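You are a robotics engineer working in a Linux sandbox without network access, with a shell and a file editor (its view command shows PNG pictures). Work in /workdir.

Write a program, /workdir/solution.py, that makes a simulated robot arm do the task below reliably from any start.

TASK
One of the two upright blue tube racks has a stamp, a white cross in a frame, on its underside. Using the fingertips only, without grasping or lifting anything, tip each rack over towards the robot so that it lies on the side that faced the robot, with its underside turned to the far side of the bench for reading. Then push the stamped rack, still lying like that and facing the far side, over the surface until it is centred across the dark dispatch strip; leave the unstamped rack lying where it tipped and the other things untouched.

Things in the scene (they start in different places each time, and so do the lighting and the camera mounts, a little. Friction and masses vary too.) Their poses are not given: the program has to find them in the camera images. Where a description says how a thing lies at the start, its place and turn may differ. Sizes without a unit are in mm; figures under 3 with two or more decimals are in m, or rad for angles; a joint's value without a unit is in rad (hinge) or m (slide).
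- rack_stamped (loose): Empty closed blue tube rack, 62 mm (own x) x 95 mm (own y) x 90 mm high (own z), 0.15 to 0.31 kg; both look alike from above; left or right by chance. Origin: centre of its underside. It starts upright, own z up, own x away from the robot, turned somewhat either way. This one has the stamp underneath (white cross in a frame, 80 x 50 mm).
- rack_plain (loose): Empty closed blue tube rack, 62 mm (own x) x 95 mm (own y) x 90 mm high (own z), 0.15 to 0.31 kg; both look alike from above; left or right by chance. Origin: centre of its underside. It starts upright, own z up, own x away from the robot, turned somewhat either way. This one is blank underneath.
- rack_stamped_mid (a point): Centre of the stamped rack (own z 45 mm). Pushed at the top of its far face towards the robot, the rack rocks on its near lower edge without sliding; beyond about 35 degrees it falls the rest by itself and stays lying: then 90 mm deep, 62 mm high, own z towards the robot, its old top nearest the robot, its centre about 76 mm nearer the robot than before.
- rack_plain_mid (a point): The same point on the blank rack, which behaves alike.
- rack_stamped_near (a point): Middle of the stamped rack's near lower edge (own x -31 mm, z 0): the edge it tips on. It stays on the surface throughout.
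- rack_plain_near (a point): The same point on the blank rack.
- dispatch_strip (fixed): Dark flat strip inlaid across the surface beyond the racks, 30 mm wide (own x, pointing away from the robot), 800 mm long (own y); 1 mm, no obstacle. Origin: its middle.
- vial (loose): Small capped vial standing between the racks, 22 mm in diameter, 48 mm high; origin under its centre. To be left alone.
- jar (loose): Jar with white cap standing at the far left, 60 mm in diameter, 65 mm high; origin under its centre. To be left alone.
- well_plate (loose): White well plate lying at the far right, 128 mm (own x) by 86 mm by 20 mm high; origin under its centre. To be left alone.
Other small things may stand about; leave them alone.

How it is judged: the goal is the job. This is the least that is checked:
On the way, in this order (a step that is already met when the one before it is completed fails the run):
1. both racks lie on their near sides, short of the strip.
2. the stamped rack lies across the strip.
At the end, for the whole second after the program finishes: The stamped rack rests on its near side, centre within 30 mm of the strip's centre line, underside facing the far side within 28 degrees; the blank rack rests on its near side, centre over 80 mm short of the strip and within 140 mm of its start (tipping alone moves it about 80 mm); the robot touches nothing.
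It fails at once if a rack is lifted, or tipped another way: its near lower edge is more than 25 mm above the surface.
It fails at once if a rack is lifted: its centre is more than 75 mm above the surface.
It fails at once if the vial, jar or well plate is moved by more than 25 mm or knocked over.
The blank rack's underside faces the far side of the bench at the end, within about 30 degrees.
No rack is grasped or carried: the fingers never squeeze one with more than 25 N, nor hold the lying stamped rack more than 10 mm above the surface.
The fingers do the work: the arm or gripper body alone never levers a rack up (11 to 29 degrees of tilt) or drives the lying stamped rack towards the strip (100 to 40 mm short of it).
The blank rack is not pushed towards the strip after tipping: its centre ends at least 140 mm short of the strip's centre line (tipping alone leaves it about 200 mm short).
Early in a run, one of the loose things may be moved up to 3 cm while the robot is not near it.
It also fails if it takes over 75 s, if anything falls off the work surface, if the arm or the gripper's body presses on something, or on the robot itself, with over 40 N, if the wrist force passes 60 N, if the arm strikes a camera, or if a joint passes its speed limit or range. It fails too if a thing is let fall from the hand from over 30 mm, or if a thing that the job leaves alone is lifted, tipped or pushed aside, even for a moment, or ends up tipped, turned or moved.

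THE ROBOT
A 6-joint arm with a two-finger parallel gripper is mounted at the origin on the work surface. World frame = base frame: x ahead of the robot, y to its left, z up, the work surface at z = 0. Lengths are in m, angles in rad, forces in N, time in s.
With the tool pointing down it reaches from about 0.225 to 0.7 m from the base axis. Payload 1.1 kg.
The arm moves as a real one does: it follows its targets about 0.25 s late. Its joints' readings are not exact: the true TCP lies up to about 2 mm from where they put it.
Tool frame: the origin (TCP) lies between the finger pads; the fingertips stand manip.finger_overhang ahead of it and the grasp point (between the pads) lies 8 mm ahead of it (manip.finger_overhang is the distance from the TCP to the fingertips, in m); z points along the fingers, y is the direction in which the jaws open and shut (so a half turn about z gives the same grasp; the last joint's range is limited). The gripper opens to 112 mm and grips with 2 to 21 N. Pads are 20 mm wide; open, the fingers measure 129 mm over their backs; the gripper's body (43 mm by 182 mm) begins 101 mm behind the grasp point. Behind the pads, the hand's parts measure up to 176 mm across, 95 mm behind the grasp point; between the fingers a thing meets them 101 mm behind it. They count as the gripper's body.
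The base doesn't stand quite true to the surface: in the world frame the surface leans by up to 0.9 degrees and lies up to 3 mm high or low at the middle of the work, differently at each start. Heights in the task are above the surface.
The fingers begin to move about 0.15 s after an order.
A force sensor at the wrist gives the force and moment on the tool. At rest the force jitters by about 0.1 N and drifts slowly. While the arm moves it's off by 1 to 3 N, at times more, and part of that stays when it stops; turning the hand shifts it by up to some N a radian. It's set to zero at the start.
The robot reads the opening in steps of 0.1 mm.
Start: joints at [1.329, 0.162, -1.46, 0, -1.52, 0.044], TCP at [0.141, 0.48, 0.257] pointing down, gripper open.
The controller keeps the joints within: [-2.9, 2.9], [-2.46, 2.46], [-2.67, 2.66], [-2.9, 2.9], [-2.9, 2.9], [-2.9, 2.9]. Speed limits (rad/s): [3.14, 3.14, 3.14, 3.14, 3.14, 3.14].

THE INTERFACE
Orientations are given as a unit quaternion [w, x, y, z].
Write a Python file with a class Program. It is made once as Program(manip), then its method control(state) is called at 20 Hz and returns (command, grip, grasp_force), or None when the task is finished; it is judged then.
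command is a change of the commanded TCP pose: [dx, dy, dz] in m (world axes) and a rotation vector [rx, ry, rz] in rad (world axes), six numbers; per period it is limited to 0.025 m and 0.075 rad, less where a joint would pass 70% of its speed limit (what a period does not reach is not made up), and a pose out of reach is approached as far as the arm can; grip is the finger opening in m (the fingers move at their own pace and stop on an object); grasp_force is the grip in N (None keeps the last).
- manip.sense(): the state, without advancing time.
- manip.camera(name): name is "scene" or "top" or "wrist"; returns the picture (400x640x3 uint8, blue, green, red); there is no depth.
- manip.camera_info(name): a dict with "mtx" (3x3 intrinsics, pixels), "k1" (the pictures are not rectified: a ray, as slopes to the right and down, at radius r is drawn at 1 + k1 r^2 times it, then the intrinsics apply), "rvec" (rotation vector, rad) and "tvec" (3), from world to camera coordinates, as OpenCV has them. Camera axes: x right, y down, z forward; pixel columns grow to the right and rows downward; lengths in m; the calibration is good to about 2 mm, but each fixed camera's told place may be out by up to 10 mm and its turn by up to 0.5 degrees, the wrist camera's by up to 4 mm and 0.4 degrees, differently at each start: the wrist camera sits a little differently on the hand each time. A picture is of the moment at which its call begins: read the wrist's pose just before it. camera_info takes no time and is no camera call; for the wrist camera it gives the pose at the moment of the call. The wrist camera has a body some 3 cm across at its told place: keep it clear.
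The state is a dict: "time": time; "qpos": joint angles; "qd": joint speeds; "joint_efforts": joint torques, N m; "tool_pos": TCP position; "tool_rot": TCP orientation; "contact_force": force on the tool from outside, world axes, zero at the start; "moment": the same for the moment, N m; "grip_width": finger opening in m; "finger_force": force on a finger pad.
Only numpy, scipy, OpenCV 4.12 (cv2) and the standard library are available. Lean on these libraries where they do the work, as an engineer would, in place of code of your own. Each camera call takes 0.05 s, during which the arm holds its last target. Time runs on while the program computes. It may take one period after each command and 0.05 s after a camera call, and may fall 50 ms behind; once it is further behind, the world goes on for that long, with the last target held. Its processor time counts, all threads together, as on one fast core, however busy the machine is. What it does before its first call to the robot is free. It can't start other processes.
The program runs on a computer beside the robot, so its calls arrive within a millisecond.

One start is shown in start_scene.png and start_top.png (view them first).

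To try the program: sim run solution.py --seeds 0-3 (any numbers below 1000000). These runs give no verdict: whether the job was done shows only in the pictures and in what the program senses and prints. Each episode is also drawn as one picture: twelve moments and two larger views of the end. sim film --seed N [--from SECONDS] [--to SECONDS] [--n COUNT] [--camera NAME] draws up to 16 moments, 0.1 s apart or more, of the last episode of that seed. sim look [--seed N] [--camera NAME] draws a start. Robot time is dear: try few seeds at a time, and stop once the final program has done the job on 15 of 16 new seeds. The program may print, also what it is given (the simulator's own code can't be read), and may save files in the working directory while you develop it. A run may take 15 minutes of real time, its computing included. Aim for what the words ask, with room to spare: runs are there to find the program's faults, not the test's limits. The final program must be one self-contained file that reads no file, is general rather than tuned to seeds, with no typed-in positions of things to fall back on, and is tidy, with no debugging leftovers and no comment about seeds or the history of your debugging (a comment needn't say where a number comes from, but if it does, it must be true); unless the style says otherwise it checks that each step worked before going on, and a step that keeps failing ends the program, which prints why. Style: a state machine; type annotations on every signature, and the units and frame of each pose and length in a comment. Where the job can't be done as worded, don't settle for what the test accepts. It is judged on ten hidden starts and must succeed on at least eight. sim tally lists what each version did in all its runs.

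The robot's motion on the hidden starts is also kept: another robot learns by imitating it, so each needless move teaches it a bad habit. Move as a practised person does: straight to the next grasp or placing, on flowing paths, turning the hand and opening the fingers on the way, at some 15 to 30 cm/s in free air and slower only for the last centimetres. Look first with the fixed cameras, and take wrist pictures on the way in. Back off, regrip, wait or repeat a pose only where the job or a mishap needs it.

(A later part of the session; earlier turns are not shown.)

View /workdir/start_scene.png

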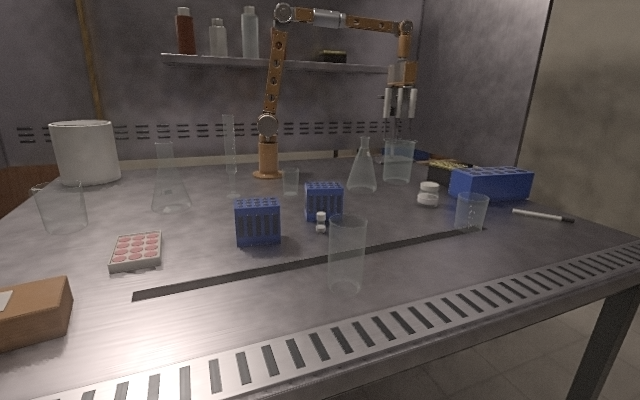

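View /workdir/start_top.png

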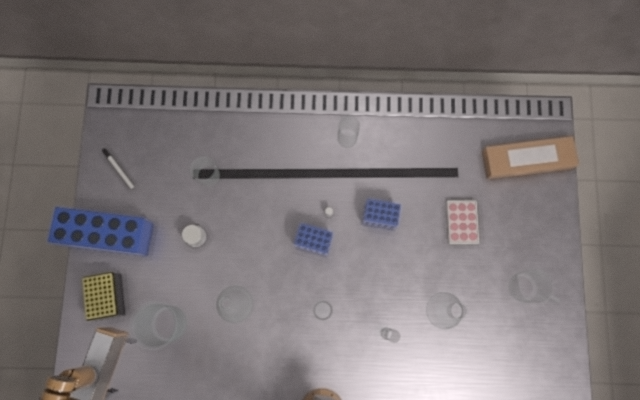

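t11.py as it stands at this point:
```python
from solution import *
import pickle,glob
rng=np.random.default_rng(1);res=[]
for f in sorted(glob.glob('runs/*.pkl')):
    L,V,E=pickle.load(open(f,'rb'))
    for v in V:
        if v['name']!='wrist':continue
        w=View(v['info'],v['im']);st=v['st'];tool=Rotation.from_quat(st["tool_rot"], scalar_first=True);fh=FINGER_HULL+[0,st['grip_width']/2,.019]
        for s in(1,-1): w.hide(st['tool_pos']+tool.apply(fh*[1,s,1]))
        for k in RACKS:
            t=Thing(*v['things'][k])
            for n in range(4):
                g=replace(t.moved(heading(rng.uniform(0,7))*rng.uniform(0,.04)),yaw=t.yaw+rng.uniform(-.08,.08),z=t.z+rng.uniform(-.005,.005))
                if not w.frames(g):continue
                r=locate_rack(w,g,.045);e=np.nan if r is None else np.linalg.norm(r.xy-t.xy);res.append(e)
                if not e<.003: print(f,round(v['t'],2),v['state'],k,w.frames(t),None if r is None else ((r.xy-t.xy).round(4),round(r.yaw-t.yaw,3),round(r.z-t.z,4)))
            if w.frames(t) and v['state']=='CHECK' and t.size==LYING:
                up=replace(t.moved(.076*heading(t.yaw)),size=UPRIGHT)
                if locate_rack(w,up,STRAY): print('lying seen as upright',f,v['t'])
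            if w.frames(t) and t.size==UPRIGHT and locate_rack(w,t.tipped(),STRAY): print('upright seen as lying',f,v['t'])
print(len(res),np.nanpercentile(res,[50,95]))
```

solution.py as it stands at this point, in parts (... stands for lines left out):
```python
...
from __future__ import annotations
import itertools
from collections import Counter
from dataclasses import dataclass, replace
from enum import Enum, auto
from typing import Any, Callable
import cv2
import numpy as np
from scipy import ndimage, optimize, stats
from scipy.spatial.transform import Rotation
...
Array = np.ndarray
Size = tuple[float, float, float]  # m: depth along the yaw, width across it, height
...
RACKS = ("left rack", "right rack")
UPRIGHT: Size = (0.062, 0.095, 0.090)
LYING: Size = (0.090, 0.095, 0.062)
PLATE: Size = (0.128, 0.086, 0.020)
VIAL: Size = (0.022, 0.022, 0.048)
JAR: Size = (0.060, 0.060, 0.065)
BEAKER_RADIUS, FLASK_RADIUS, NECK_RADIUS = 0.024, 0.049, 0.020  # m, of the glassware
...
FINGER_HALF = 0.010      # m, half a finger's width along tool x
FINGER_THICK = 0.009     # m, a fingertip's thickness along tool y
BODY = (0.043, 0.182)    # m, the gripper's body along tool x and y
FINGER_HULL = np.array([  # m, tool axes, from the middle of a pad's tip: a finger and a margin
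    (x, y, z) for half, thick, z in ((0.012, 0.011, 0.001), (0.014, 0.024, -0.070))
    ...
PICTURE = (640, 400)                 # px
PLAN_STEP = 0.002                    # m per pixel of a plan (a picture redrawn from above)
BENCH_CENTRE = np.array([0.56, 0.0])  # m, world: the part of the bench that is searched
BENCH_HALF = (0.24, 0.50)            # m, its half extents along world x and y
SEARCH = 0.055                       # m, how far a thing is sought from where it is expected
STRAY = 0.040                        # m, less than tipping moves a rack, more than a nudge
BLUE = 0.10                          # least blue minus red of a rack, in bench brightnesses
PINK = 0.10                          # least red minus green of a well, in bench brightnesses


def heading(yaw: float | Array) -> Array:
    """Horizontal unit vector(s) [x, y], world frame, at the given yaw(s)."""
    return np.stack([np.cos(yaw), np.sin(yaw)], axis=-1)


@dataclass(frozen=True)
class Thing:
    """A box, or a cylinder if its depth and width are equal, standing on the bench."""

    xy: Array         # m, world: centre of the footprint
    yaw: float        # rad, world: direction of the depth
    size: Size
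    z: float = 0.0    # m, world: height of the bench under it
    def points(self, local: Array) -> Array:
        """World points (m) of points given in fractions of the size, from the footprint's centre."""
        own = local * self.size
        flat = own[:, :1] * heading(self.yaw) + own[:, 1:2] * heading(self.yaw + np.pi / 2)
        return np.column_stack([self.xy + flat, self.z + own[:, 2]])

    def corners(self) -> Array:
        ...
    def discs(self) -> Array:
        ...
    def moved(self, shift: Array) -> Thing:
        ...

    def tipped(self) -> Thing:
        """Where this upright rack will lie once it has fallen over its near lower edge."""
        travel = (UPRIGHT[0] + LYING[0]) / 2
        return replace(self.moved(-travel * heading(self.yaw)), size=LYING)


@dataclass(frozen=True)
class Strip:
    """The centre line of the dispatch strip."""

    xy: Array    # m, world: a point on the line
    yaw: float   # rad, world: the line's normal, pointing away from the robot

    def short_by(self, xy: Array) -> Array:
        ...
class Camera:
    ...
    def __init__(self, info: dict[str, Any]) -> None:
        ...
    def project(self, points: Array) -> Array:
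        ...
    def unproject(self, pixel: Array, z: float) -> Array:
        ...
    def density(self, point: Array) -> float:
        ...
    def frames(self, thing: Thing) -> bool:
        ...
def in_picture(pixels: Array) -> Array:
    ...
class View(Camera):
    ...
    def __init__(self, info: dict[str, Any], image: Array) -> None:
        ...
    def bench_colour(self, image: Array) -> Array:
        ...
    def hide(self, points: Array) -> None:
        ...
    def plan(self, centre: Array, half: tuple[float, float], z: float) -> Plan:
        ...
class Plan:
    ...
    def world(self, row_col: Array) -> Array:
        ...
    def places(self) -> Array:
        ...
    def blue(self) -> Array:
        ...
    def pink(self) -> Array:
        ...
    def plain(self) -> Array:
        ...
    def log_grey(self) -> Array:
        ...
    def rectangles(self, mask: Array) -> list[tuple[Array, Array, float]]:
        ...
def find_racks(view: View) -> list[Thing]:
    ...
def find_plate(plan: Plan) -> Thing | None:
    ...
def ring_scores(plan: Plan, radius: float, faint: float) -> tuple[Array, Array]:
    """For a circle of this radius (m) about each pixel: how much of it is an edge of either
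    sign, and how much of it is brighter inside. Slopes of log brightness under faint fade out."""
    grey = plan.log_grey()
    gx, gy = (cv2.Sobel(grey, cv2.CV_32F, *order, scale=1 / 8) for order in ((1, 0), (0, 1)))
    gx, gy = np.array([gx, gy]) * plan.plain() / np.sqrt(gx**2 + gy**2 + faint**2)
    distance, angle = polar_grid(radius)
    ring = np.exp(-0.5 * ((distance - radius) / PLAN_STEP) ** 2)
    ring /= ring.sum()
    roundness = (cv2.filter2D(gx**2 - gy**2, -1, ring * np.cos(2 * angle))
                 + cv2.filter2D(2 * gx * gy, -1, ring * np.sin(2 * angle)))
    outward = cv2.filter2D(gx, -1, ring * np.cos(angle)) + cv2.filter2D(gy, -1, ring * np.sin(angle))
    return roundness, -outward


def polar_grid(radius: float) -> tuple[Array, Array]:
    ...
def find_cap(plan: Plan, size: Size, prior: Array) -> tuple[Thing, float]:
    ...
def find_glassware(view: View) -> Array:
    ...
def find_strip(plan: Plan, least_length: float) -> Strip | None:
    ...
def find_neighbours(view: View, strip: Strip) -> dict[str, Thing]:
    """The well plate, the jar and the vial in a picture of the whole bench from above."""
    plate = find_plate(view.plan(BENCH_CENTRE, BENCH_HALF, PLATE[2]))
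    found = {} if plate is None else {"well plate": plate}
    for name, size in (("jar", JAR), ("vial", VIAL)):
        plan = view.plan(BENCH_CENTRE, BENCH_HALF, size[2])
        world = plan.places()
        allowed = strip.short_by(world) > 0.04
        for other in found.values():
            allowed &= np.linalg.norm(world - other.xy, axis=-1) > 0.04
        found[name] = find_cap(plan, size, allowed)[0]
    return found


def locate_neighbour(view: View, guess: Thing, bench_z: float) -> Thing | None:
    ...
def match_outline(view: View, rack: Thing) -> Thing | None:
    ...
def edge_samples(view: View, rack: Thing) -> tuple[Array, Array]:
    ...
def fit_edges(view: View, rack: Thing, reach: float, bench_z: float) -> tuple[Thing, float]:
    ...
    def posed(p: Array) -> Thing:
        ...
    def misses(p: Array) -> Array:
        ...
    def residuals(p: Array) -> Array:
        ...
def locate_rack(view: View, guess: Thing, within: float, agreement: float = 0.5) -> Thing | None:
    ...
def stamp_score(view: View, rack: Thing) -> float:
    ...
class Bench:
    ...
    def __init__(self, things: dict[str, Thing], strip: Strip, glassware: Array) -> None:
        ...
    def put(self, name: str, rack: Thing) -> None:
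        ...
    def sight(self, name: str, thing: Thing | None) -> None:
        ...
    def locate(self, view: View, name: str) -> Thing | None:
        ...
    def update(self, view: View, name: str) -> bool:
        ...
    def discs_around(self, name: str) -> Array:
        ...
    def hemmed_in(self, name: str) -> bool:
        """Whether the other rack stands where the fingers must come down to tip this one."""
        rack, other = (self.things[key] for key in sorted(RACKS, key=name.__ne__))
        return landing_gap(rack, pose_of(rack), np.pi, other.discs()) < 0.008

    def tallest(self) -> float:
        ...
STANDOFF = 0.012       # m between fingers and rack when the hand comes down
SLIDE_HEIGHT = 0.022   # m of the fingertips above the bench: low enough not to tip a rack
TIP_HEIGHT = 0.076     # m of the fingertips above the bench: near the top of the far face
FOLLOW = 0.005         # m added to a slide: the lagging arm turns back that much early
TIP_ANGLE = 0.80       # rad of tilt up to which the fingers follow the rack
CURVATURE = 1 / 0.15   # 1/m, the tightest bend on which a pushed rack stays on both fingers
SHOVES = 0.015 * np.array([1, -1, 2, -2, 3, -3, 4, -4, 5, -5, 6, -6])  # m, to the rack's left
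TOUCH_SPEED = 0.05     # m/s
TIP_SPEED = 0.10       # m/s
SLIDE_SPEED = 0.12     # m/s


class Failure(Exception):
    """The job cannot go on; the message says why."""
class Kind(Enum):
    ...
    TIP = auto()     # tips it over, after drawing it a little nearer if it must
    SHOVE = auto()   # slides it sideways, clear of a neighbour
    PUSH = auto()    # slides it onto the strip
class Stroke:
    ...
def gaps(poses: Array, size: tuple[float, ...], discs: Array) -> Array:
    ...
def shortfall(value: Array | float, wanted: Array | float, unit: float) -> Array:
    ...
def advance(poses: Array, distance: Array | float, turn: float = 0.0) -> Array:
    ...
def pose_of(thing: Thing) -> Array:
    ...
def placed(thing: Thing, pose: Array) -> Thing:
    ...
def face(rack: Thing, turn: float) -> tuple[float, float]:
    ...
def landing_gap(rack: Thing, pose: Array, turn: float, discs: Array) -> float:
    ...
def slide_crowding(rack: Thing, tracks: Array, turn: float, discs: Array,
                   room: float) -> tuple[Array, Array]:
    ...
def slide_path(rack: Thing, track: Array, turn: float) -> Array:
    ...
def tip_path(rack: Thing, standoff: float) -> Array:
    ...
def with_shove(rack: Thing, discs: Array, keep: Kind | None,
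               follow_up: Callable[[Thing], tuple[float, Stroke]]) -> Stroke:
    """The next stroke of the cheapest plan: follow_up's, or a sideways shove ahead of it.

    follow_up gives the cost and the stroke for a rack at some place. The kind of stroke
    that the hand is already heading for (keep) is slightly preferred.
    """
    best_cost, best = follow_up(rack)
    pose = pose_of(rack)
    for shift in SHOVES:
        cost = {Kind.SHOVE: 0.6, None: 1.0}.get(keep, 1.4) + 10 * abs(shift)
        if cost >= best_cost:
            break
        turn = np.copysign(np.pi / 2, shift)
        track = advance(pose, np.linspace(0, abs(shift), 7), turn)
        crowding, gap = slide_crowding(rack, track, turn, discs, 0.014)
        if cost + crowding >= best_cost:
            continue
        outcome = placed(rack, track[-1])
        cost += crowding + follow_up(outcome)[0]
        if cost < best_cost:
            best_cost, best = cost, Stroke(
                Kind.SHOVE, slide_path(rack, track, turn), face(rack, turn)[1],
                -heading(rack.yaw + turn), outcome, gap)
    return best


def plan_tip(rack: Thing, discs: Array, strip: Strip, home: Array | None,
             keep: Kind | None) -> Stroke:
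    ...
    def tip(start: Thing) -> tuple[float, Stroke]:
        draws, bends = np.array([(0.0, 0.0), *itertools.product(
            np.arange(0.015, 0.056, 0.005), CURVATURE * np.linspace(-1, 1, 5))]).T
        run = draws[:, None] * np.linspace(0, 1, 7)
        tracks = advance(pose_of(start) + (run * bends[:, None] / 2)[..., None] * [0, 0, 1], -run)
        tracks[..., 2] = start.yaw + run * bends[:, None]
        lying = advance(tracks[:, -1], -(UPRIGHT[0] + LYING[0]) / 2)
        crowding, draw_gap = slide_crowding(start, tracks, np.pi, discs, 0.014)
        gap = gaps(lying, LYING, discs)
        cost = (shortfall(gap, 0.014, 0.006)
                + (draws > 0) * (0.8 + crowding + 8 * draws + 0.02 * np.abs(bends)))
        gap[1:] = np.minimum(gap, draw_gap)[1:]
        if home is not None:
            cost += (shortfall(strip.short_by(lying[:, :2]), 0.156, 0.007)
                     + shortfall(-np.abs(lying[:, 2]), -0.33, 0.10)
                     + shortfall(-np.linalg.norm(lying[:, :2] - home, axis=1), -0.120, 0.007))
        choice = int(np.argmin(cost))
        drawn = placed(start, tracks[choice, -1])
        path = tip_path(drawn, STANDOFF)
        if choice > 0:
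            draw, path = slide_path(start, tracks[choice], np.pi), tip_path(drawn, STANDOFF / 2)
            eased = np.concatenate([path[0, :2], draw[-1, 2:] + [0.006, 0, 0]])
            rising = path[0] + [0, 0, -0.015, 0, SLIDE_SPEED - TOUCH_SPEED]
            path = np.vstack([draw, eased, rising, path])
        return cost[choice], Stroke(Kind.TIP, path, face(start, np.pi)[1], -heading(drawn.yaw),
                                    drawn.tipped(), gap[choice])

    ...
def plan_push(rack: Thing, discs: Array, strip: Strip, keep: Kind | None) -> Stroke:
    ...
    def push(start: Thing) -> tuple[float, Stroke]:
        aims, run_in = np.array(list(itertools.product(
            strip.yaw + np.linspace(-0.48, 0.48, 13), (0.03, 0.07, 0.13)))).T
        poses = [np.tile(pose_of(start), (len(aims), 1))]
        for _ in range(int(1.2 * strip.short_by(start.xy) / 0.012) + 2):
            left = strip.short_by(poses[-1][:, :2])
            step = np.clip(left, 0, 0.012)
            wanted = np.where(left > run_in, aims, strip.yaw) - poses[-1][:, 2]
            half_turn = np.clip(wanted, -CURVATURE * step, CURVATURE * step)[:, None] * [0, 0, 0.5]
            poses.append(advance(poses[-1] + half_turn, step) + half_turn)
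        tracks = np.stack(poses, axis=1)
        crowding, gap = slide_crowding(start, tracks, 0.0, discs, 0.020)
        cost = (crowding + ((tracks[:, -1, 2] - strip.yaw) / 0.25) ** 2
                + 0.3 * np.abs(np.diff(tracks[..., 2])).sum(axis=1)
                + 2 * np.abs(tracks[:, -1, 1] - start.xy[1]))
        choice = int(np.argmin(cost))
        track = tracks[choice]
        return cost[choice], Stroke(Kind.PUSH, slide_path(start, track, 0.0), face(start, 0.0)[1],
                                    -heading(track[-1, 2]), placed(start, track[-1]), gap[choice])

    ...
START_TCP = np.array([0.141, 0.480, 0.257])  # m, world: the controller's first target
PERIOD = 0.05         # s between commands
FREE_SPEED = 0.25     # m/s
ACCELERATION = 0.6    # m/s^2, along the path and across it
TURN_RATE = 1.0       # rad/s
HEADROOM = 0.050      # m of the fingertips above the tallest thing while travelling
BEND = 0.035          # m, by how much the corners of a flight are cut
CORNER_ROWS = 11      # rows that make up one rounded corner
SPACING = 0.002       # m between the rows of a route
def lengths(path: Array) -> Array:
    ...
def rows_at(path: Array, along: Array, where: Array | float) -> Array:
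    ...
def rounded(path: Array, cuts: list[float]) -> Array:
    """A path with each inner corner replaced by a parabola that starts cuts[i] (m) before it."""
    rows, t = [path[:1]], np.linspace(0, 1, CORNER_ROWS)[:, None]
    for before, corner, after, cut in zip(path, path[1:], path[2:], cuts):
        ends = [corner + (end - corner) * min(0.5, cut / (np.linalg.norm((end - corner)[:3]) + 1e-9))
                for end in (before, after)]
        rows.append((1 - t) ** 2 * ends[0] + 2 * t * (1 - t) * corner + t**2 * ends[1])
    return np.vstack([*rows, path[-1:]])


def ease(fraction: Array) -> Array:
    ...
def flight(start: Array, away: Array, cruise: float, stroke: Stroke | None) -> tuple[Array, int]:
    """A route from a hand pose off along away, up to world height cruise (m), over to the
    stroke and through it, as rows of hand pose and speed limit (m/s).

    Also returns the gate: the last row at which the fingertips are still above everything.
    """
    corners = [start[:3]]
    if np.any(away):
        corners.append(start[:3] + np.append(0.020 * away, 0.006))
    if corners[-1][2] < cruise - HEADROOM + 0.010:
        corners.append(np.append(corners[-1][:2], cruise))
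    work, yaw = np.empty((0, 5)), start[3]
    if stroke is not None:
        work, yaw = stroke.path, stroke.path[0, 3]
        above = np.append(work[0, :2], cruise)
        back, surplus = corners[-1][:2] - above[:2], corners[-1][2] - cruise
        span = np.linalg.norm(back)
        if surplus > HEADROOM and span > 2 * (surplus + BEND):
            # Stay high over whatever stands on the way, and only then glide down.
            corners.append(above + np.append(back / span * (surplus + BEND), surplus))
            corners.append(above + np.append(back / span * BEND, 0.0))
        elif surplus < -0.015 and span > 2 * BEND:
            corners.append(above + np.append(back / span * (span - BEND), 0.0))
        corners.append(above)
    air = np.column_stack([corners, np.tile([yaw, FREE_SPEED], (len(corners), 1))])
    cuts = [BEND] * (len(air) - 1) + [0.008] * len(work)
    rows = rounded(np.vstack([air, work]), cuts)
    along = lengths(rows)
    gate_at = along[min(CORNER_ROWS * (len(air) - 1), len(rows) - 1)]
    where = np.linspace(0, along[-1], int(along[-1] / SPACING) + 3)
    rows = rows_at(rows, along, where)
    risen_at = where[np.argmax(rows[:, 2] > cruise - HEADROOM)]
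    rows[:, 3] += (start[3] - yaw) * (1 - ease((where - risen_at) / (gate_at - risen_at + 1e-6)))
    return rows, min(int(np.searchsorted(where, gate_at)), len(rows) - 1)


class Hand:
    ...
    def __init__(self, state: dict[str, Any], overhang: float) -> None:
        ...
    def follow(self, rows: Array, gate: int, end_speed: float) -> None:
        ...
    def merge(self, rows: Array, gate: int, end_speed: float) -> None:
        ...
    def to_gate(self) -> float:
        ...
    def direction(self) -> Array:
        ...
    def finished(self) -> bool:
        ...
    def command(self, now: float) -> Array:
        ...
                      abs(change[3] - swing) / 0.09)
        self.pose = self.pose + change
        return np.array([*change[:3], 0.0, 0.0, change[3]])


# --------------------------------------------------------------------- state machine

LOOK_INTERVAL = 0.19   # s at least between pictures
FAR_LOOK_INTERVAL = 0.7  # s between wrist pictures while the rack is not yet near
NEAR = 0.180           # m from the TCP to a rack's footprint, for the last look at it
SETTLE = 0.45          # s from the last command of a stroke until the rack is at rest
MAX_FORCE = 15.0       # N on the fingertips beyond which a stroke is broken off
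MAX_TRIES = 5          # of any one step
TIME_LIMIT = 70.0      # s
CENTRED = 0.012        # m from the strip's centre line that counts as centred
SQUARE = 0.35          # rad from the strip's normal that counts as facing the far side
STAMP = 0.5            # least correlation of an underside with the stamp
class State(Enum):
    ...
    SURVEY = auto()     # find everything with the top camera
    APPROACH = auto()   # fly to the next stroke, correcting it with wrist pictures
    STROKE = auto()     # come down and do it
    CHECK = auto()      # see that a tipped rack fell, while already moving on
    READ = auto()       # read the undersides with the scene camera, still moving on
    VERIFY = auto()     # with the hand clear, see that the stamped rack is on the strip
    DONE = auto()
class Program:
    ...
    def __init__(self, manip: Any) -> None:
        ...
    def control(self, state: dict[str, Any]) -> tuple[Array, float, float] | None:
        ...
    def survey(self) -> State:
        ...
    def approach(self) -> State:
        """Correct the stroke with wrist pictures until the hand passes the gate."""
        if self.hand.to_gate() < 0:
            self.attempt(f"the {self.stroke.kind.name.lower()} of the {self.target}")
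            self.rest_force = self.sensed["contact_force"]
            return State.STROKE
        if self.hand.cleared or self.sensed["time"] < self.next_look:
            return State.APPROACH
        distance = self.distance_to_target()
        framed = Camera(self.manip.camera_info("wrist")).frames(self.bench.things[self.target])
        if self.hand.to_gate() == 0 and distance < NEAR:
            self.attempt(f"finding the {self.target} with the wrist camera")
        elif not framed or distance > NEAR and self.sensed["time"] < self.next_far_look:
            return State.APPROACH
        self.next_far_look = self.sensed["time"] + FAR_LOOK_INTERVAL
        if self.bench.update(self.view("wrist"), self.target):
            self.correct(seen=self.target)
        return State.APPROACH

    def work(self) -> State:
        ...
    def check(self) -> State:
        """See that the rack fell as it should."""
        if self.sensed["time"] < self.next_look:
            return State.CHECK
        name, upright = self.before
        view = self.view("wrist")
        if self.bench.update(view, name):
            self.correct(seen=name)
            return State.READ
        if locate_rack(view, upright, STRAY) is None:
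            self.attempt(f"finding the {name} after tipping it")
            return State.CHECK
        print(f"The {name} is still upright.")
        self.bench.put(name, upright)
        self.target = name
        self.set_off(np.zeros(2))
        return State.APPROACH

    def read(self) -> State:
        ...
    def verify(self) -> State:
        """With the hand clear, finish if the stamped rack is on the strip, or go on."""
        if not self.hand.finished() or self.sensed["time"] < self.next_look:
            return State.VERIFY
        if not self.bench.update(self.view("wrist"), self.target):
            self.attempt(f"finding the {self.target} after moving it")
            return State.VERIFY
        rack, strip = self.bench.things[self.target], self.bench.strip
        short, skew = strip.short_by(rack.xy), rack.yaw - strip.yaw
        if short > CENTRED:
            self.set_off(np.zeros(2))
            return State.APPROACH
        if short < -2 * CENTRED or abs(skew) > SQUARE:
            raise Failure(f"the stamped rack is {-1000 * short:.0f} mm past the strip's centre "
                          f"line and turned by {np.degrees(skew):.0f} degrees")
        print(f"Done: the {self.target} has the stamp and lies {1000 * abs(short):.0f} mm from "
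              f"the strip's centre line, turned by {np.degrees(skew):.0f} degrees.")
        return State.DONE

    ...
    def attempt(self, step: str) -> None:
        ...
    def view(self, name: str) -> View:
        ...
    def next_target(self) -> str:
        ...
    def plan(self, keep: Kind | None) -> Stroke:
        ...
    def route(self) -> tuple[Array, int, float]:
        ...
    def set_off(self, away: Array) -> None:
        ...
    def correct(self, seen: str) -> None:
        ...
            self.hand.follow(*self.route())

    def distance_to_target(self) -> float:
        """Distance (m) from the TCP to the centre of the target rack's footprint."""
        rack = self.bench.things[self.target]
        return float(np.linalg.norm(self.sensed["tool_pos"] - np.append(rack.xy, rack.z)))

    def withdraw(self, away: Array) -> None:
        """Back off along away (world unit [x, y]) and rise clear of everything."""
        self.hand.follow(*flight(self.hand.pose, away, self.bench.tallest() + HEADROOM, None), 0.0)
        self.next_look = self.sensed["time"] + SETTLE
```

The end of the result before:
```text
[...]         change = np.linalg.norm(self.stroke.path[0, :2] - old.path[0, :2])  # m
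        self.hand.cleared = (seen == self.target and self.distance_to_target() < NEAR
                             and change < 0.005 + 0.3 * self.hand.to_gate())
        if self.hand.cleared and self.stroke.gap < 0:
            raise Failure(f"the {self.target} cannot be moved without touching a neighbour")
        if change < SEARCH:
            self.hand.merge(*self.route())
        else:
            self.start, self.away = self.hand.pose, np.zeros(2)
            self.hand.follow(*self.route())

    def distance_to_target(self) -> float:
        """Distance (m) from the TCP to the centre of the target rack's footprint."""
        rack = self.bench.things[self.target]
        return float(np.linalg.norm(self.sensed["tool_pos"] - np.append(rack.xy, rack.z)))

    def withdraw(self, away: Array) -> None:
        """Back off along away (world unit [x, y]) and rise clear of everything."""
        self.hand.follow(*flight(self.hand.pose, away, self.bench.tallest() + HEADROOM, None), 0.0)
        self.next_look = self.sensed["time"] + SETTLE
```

```bash
cd /workdir; python3 - <<'E'
s=open('solution.py').read()
def rep(a,b):
    global s
    assert a in s,a
    s=s.replace(a,b)
rep('''"""World points (m) of points given in fractions of the size, from the footprint's centre."""''','''"""World points (m) from own ones, in fractions of the size from the footprint's centre."""''')
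rep('''    outward = cv2.filter2D(gx, -1, ring * np.cos(angle)) + cv2.filter2D(gy, -1, ring * np.sin(angle))''','''    outward = (cv2.filter2D(gx, -1, ring * np.cos(angle))
               + cv2.filter2D(gy, -1, ring * np.sin(angle)))''')
rep('''        ends = [corner + (end - corner) * min(0.5, cut / (np.linalg.norm((end - corner)[:3]) + 1e-9))
                for end in (before, after)]''','''        ends = [corner + leg * min(0.5, cut / (np.linalg.norm(leg[:3]) + 1e-9))
                for leg in (before - corner, after - corner)]''')
rep('''        rack, other = (self.things[key] for key in sorted(RACKS, key=name.__ne__))''','''        rack, other = self.things[name], self.things[other_rack(name)]''')
rep('''@dataclass(frozen=True)
class Thing:''','''def other_rack(name: str) -> str:
    """The name of the rack that is not this one."""
    return RACKS[1 - RACKS.index(name)]


@dataclass(frozen=True)
class Thing:''')
rep('''    found = {} if plate is None else {"well plate": plate}
''','''    found = {} if plate is None else {"well plate": plate}
    if plate is None:
        print("The well plate is not within the searched part of the bench.")
''')
rep("is not within the searched part","was not found on the searched part")
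rep("TOUCH_SPEED = 0.05 ",'''ROOM = 0.014           # m wanted between a neighbour and a rack that falls or is shifted
PUSH_ROOM = 0.020      # m, the same during the long push
PUSH_STEP = 0.012      # m between the poses of a planned push
BLANK_SHORT = 0.156    # m by which the blank rack should land short of the strip's centre line
BLANK_YAW = 0.33       # rad, world: the most by which it should be turned
BLANK_TRAVEL = 0.120   # m, the farthest it should land from its start
TOUCH_SPEED = 0.05 ''')
rep("discs, 0.014)","discs, ROOM)");rep("shortfall(gap, 0.014,","shortfall(gap, ROOM,");rep("discs, 0.020)","discs, PUSH_ROOM)")
rep("/ 0.012) + 2","/ PUSH_STEP) + 2");rep("np.clip(left, 0, 0.012)","np.clip(left, 0, PUSH_STEP)")
rep('''            cost += (shortfall(strip.short_by(lying[:, :2]), 0.156, 0.007)
                     + shortfall(-np.abs(lying[:, 2]), -0.33, 0.10)
                     + shortfall(-np.linalg.norm(lying[:, :2] - home, axis=1), -0.120, 0.007))''','''            travel = np.linalg.norm(lying[:, :2] - home, axis=1)
            cost += (shortfall(strip.short_by(lying[:, :2]), BLANK_SHORT, 0.007)
                     + shortfall(-np.abs(lying[:, 2]), -BLANK_YAW, 0.10)
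                     + shortfall(-travel, -BLANK_TRAVEL, 0.007))''')
rep("        draws, bends = np.array(","        # Candidates: no draw at all, or a low one of some length (m) and curvature (1/m).\n        draws, bends = np.array(")
rep("        if choice > 0:\n","        if choice > 0:  # after the draw, ease off the face and rise along it\n")
rep("        aims, run_in = np.array(","        # Candidates: steer to some yaw (rad, world), and straighten up over a last stretch (m).\n        aims, run_in = np.array(")
rep("        elif surplus < -0.015 and span > 2 * BEND:\n","        elif surplus < -0.015 and span > 2 * BEND:  # climb the rest on the way\n")
rep('''            self.attempt(f"finding the {name} after tipping it")
''','''            self.attempt(f"finding the {name} after tipping it")
            self.look_again()
''')
rep('''    def withdraw(self''','''    def look_again(self) -> None:
        """Go back to above where the flight began, for another picture from there."""
        above = [*self.start[:2], self.bench.tallest() + HEADROOM, self.start[3], FREE_SPEED]
        rows = np.linspace(np.append(self.hand.pose, FREE_SPEED), above, 50)
        self.hand.follow(rows, len(rows) - 1, 0.0)
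        self.next_look = self.sensed["time"] + 2 * SETTLE

    def withdraw(self''')
rep('''        print(f"Done: the {self.target} has the stamp and lies {1000 * abs(short):.0f} mm from "
              f"the strip's centre line, turned by {np.degrees(skew):.0f} degrees.")''','''        blank = self.bench.things[other_rack(self.target)]
        print(f"Done: the {self.target} has the stamp and lies {1000 * abs(short):.0f} mm from "
              f"the strip's centre line, turned by {np.degrees(abs(skew)):.0f} degrees; the blank "
              f"one was last seen {1000 * strip.short_by(blank.xy):.0f} mm short of it, turned by "
              f"{np.degrees(abs(blank.yaw)):.0f} degrees.")''')
rep('''LOOK_INTERVAL = 0.19   # s at least between pictures
FAR_LOOK_INTERVAL = 0.7  # s between''','''LOOK_INTERVAL = 0.19   # s at least between pictures
FAR_INTERVAL = 0.7     # s between''');rep("FAR_LOOK_INTERVAL","FAR_INTERVAL")
rep("not framed or distance > NEAR and self.sensed[\"time\"] < self.next_far_look:","not framed or (distance > NEAR and self.sensed[\"time\"] < self.next_far_look):")
open('solution.py','w').write(s)
E
awk 'length>100{print FILENAME": "FNR}' solution.py; OMP_NUM_THREADS=1 python3 t10.py | tail -1 && python3 t11.py && sim run solution.py --seeds 1000-1003
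cat > ends.py <<'E'
import sys,glob,os,cv2,numpy as np
rows=[]
for k in sys.argv[1:]:
    f=max(glob.glob(f'pics/film_*_{k}.png'),key=os.path.getmtime);im=cv2.imread(f)
    z=lambda r,c:cv2.resize(im[225*r+65:225*r+185,300*c+35:300*c+255],None,fx=2.5,fy=2.5,interpolation=cv2.INTER_CUBIC)
    row=np.hstack([z(0,0),z(2,3),cv2.resize(im[675:,:600],(400,300)),im[795:1095,680:1120]]);cv2.putText(row,k,(5,20),0,.7,(0,255,255),2);rows.append(row)
cv2.imwrite('m.png',np.vstack(rows))
E
python3 ends.py 1000 1001 1002 1003
```

View /workdir/m.png

```text
Counter({'TIP TIP PUSH': 306, 'TIPd TIP PUSH': 25, 'TIP TIP SHOVE PUSH': 15, 'TIP TIPd PUSH': 14, 'TIP SHOVE TIP PUSH': 9, 'TIP SHOVE TIPd PUSH': 5, 'TIPd TIPd PUSH': 3, 'TIPd TIP SHOVE SHOVE PUSH': 2, 'SHOVE TIP TIP PUSH': 2, 'TIPd TIP SHOVE PUSH': 1, 'SHOVE TIP TIPd SHOVE PUSH': 1, 'TIP TIPd SHOVE PUSH': 1}) [0.00254091 0.00793412 0.0920528 ] 384 0.005208333333333333
runs/88676166.pkl 5.64 APPROACH left rack True None
runs/88676166.pkl 5.64 APPROACH left rack True None
350 [0.00013094 0.00078164]
seed 1000: ran (13.81 s, 0.06 s of it while the program computed)
  peaks (forces smoothed over 0.04 s; joint_speed as a share of its limit): {'wrist_N': 2.42, 'joint_speed': 0.2}
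  printed:
    Done: the right rack has the stamp and lies 5 mm from the strip's centre line, turned by 0 degrees; the blank one was last seen 197 mm short of it, turned by 3 degrees.
seed 1001: ran (14.49 s, 0.14 s of it while the program computed)
  peaks (forces smoothed over 0.04 s; joint_speed as a share of its limit): {'wrist_N': 2.03, 'joint_speed': 0.21}
  printed:
    Done: the left rack has the stamp and lies 2 mm from the strip's centre line, turned by 0 degrees; the blank one was last seen 307 mm short of it, turned by 23 degrees.
seed 1002: ran (13.93 s, 0.08 s of it while the program computed)
  peaks (forces smoothed over 0.04 s; joint_speed as a share of its limit): {'wrist_N': 2.77, 'joint_speed': 0.24}
  printed:
    Done: the right rack has the stamp and lies 1 mm from the strip's centre line, turned by 0 degrees; the blank one was last seen 324 mm short of it, turned by 22 degrees.
seed 1003: ran (19.06 s, 0.06 s of it while the program computed)
  peaks (forces smoothed over 0.04 s; joint_speed as a share of its limit): {'wrist_N': 2.74, 'joint_speed': 0.37}
  printed:
    Done: the left rack has the stamp and lies 2 mm from the strip's centre line, turned by 0 degrees; the blank one was last seen 162 mm short of it, turned by 7 degrees.
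seed 1000 drawn, picture: /workdir/pics/film_31_1000.png
seed 1001 drawn, picture: /workdir/pics/film_31_1001.png
seed 1002 drawn, picture: /workdir/pics/film_31_1002.png
seed 1003 drawn, picture: /workdir/pics/film_31_1003.png
4 run
```

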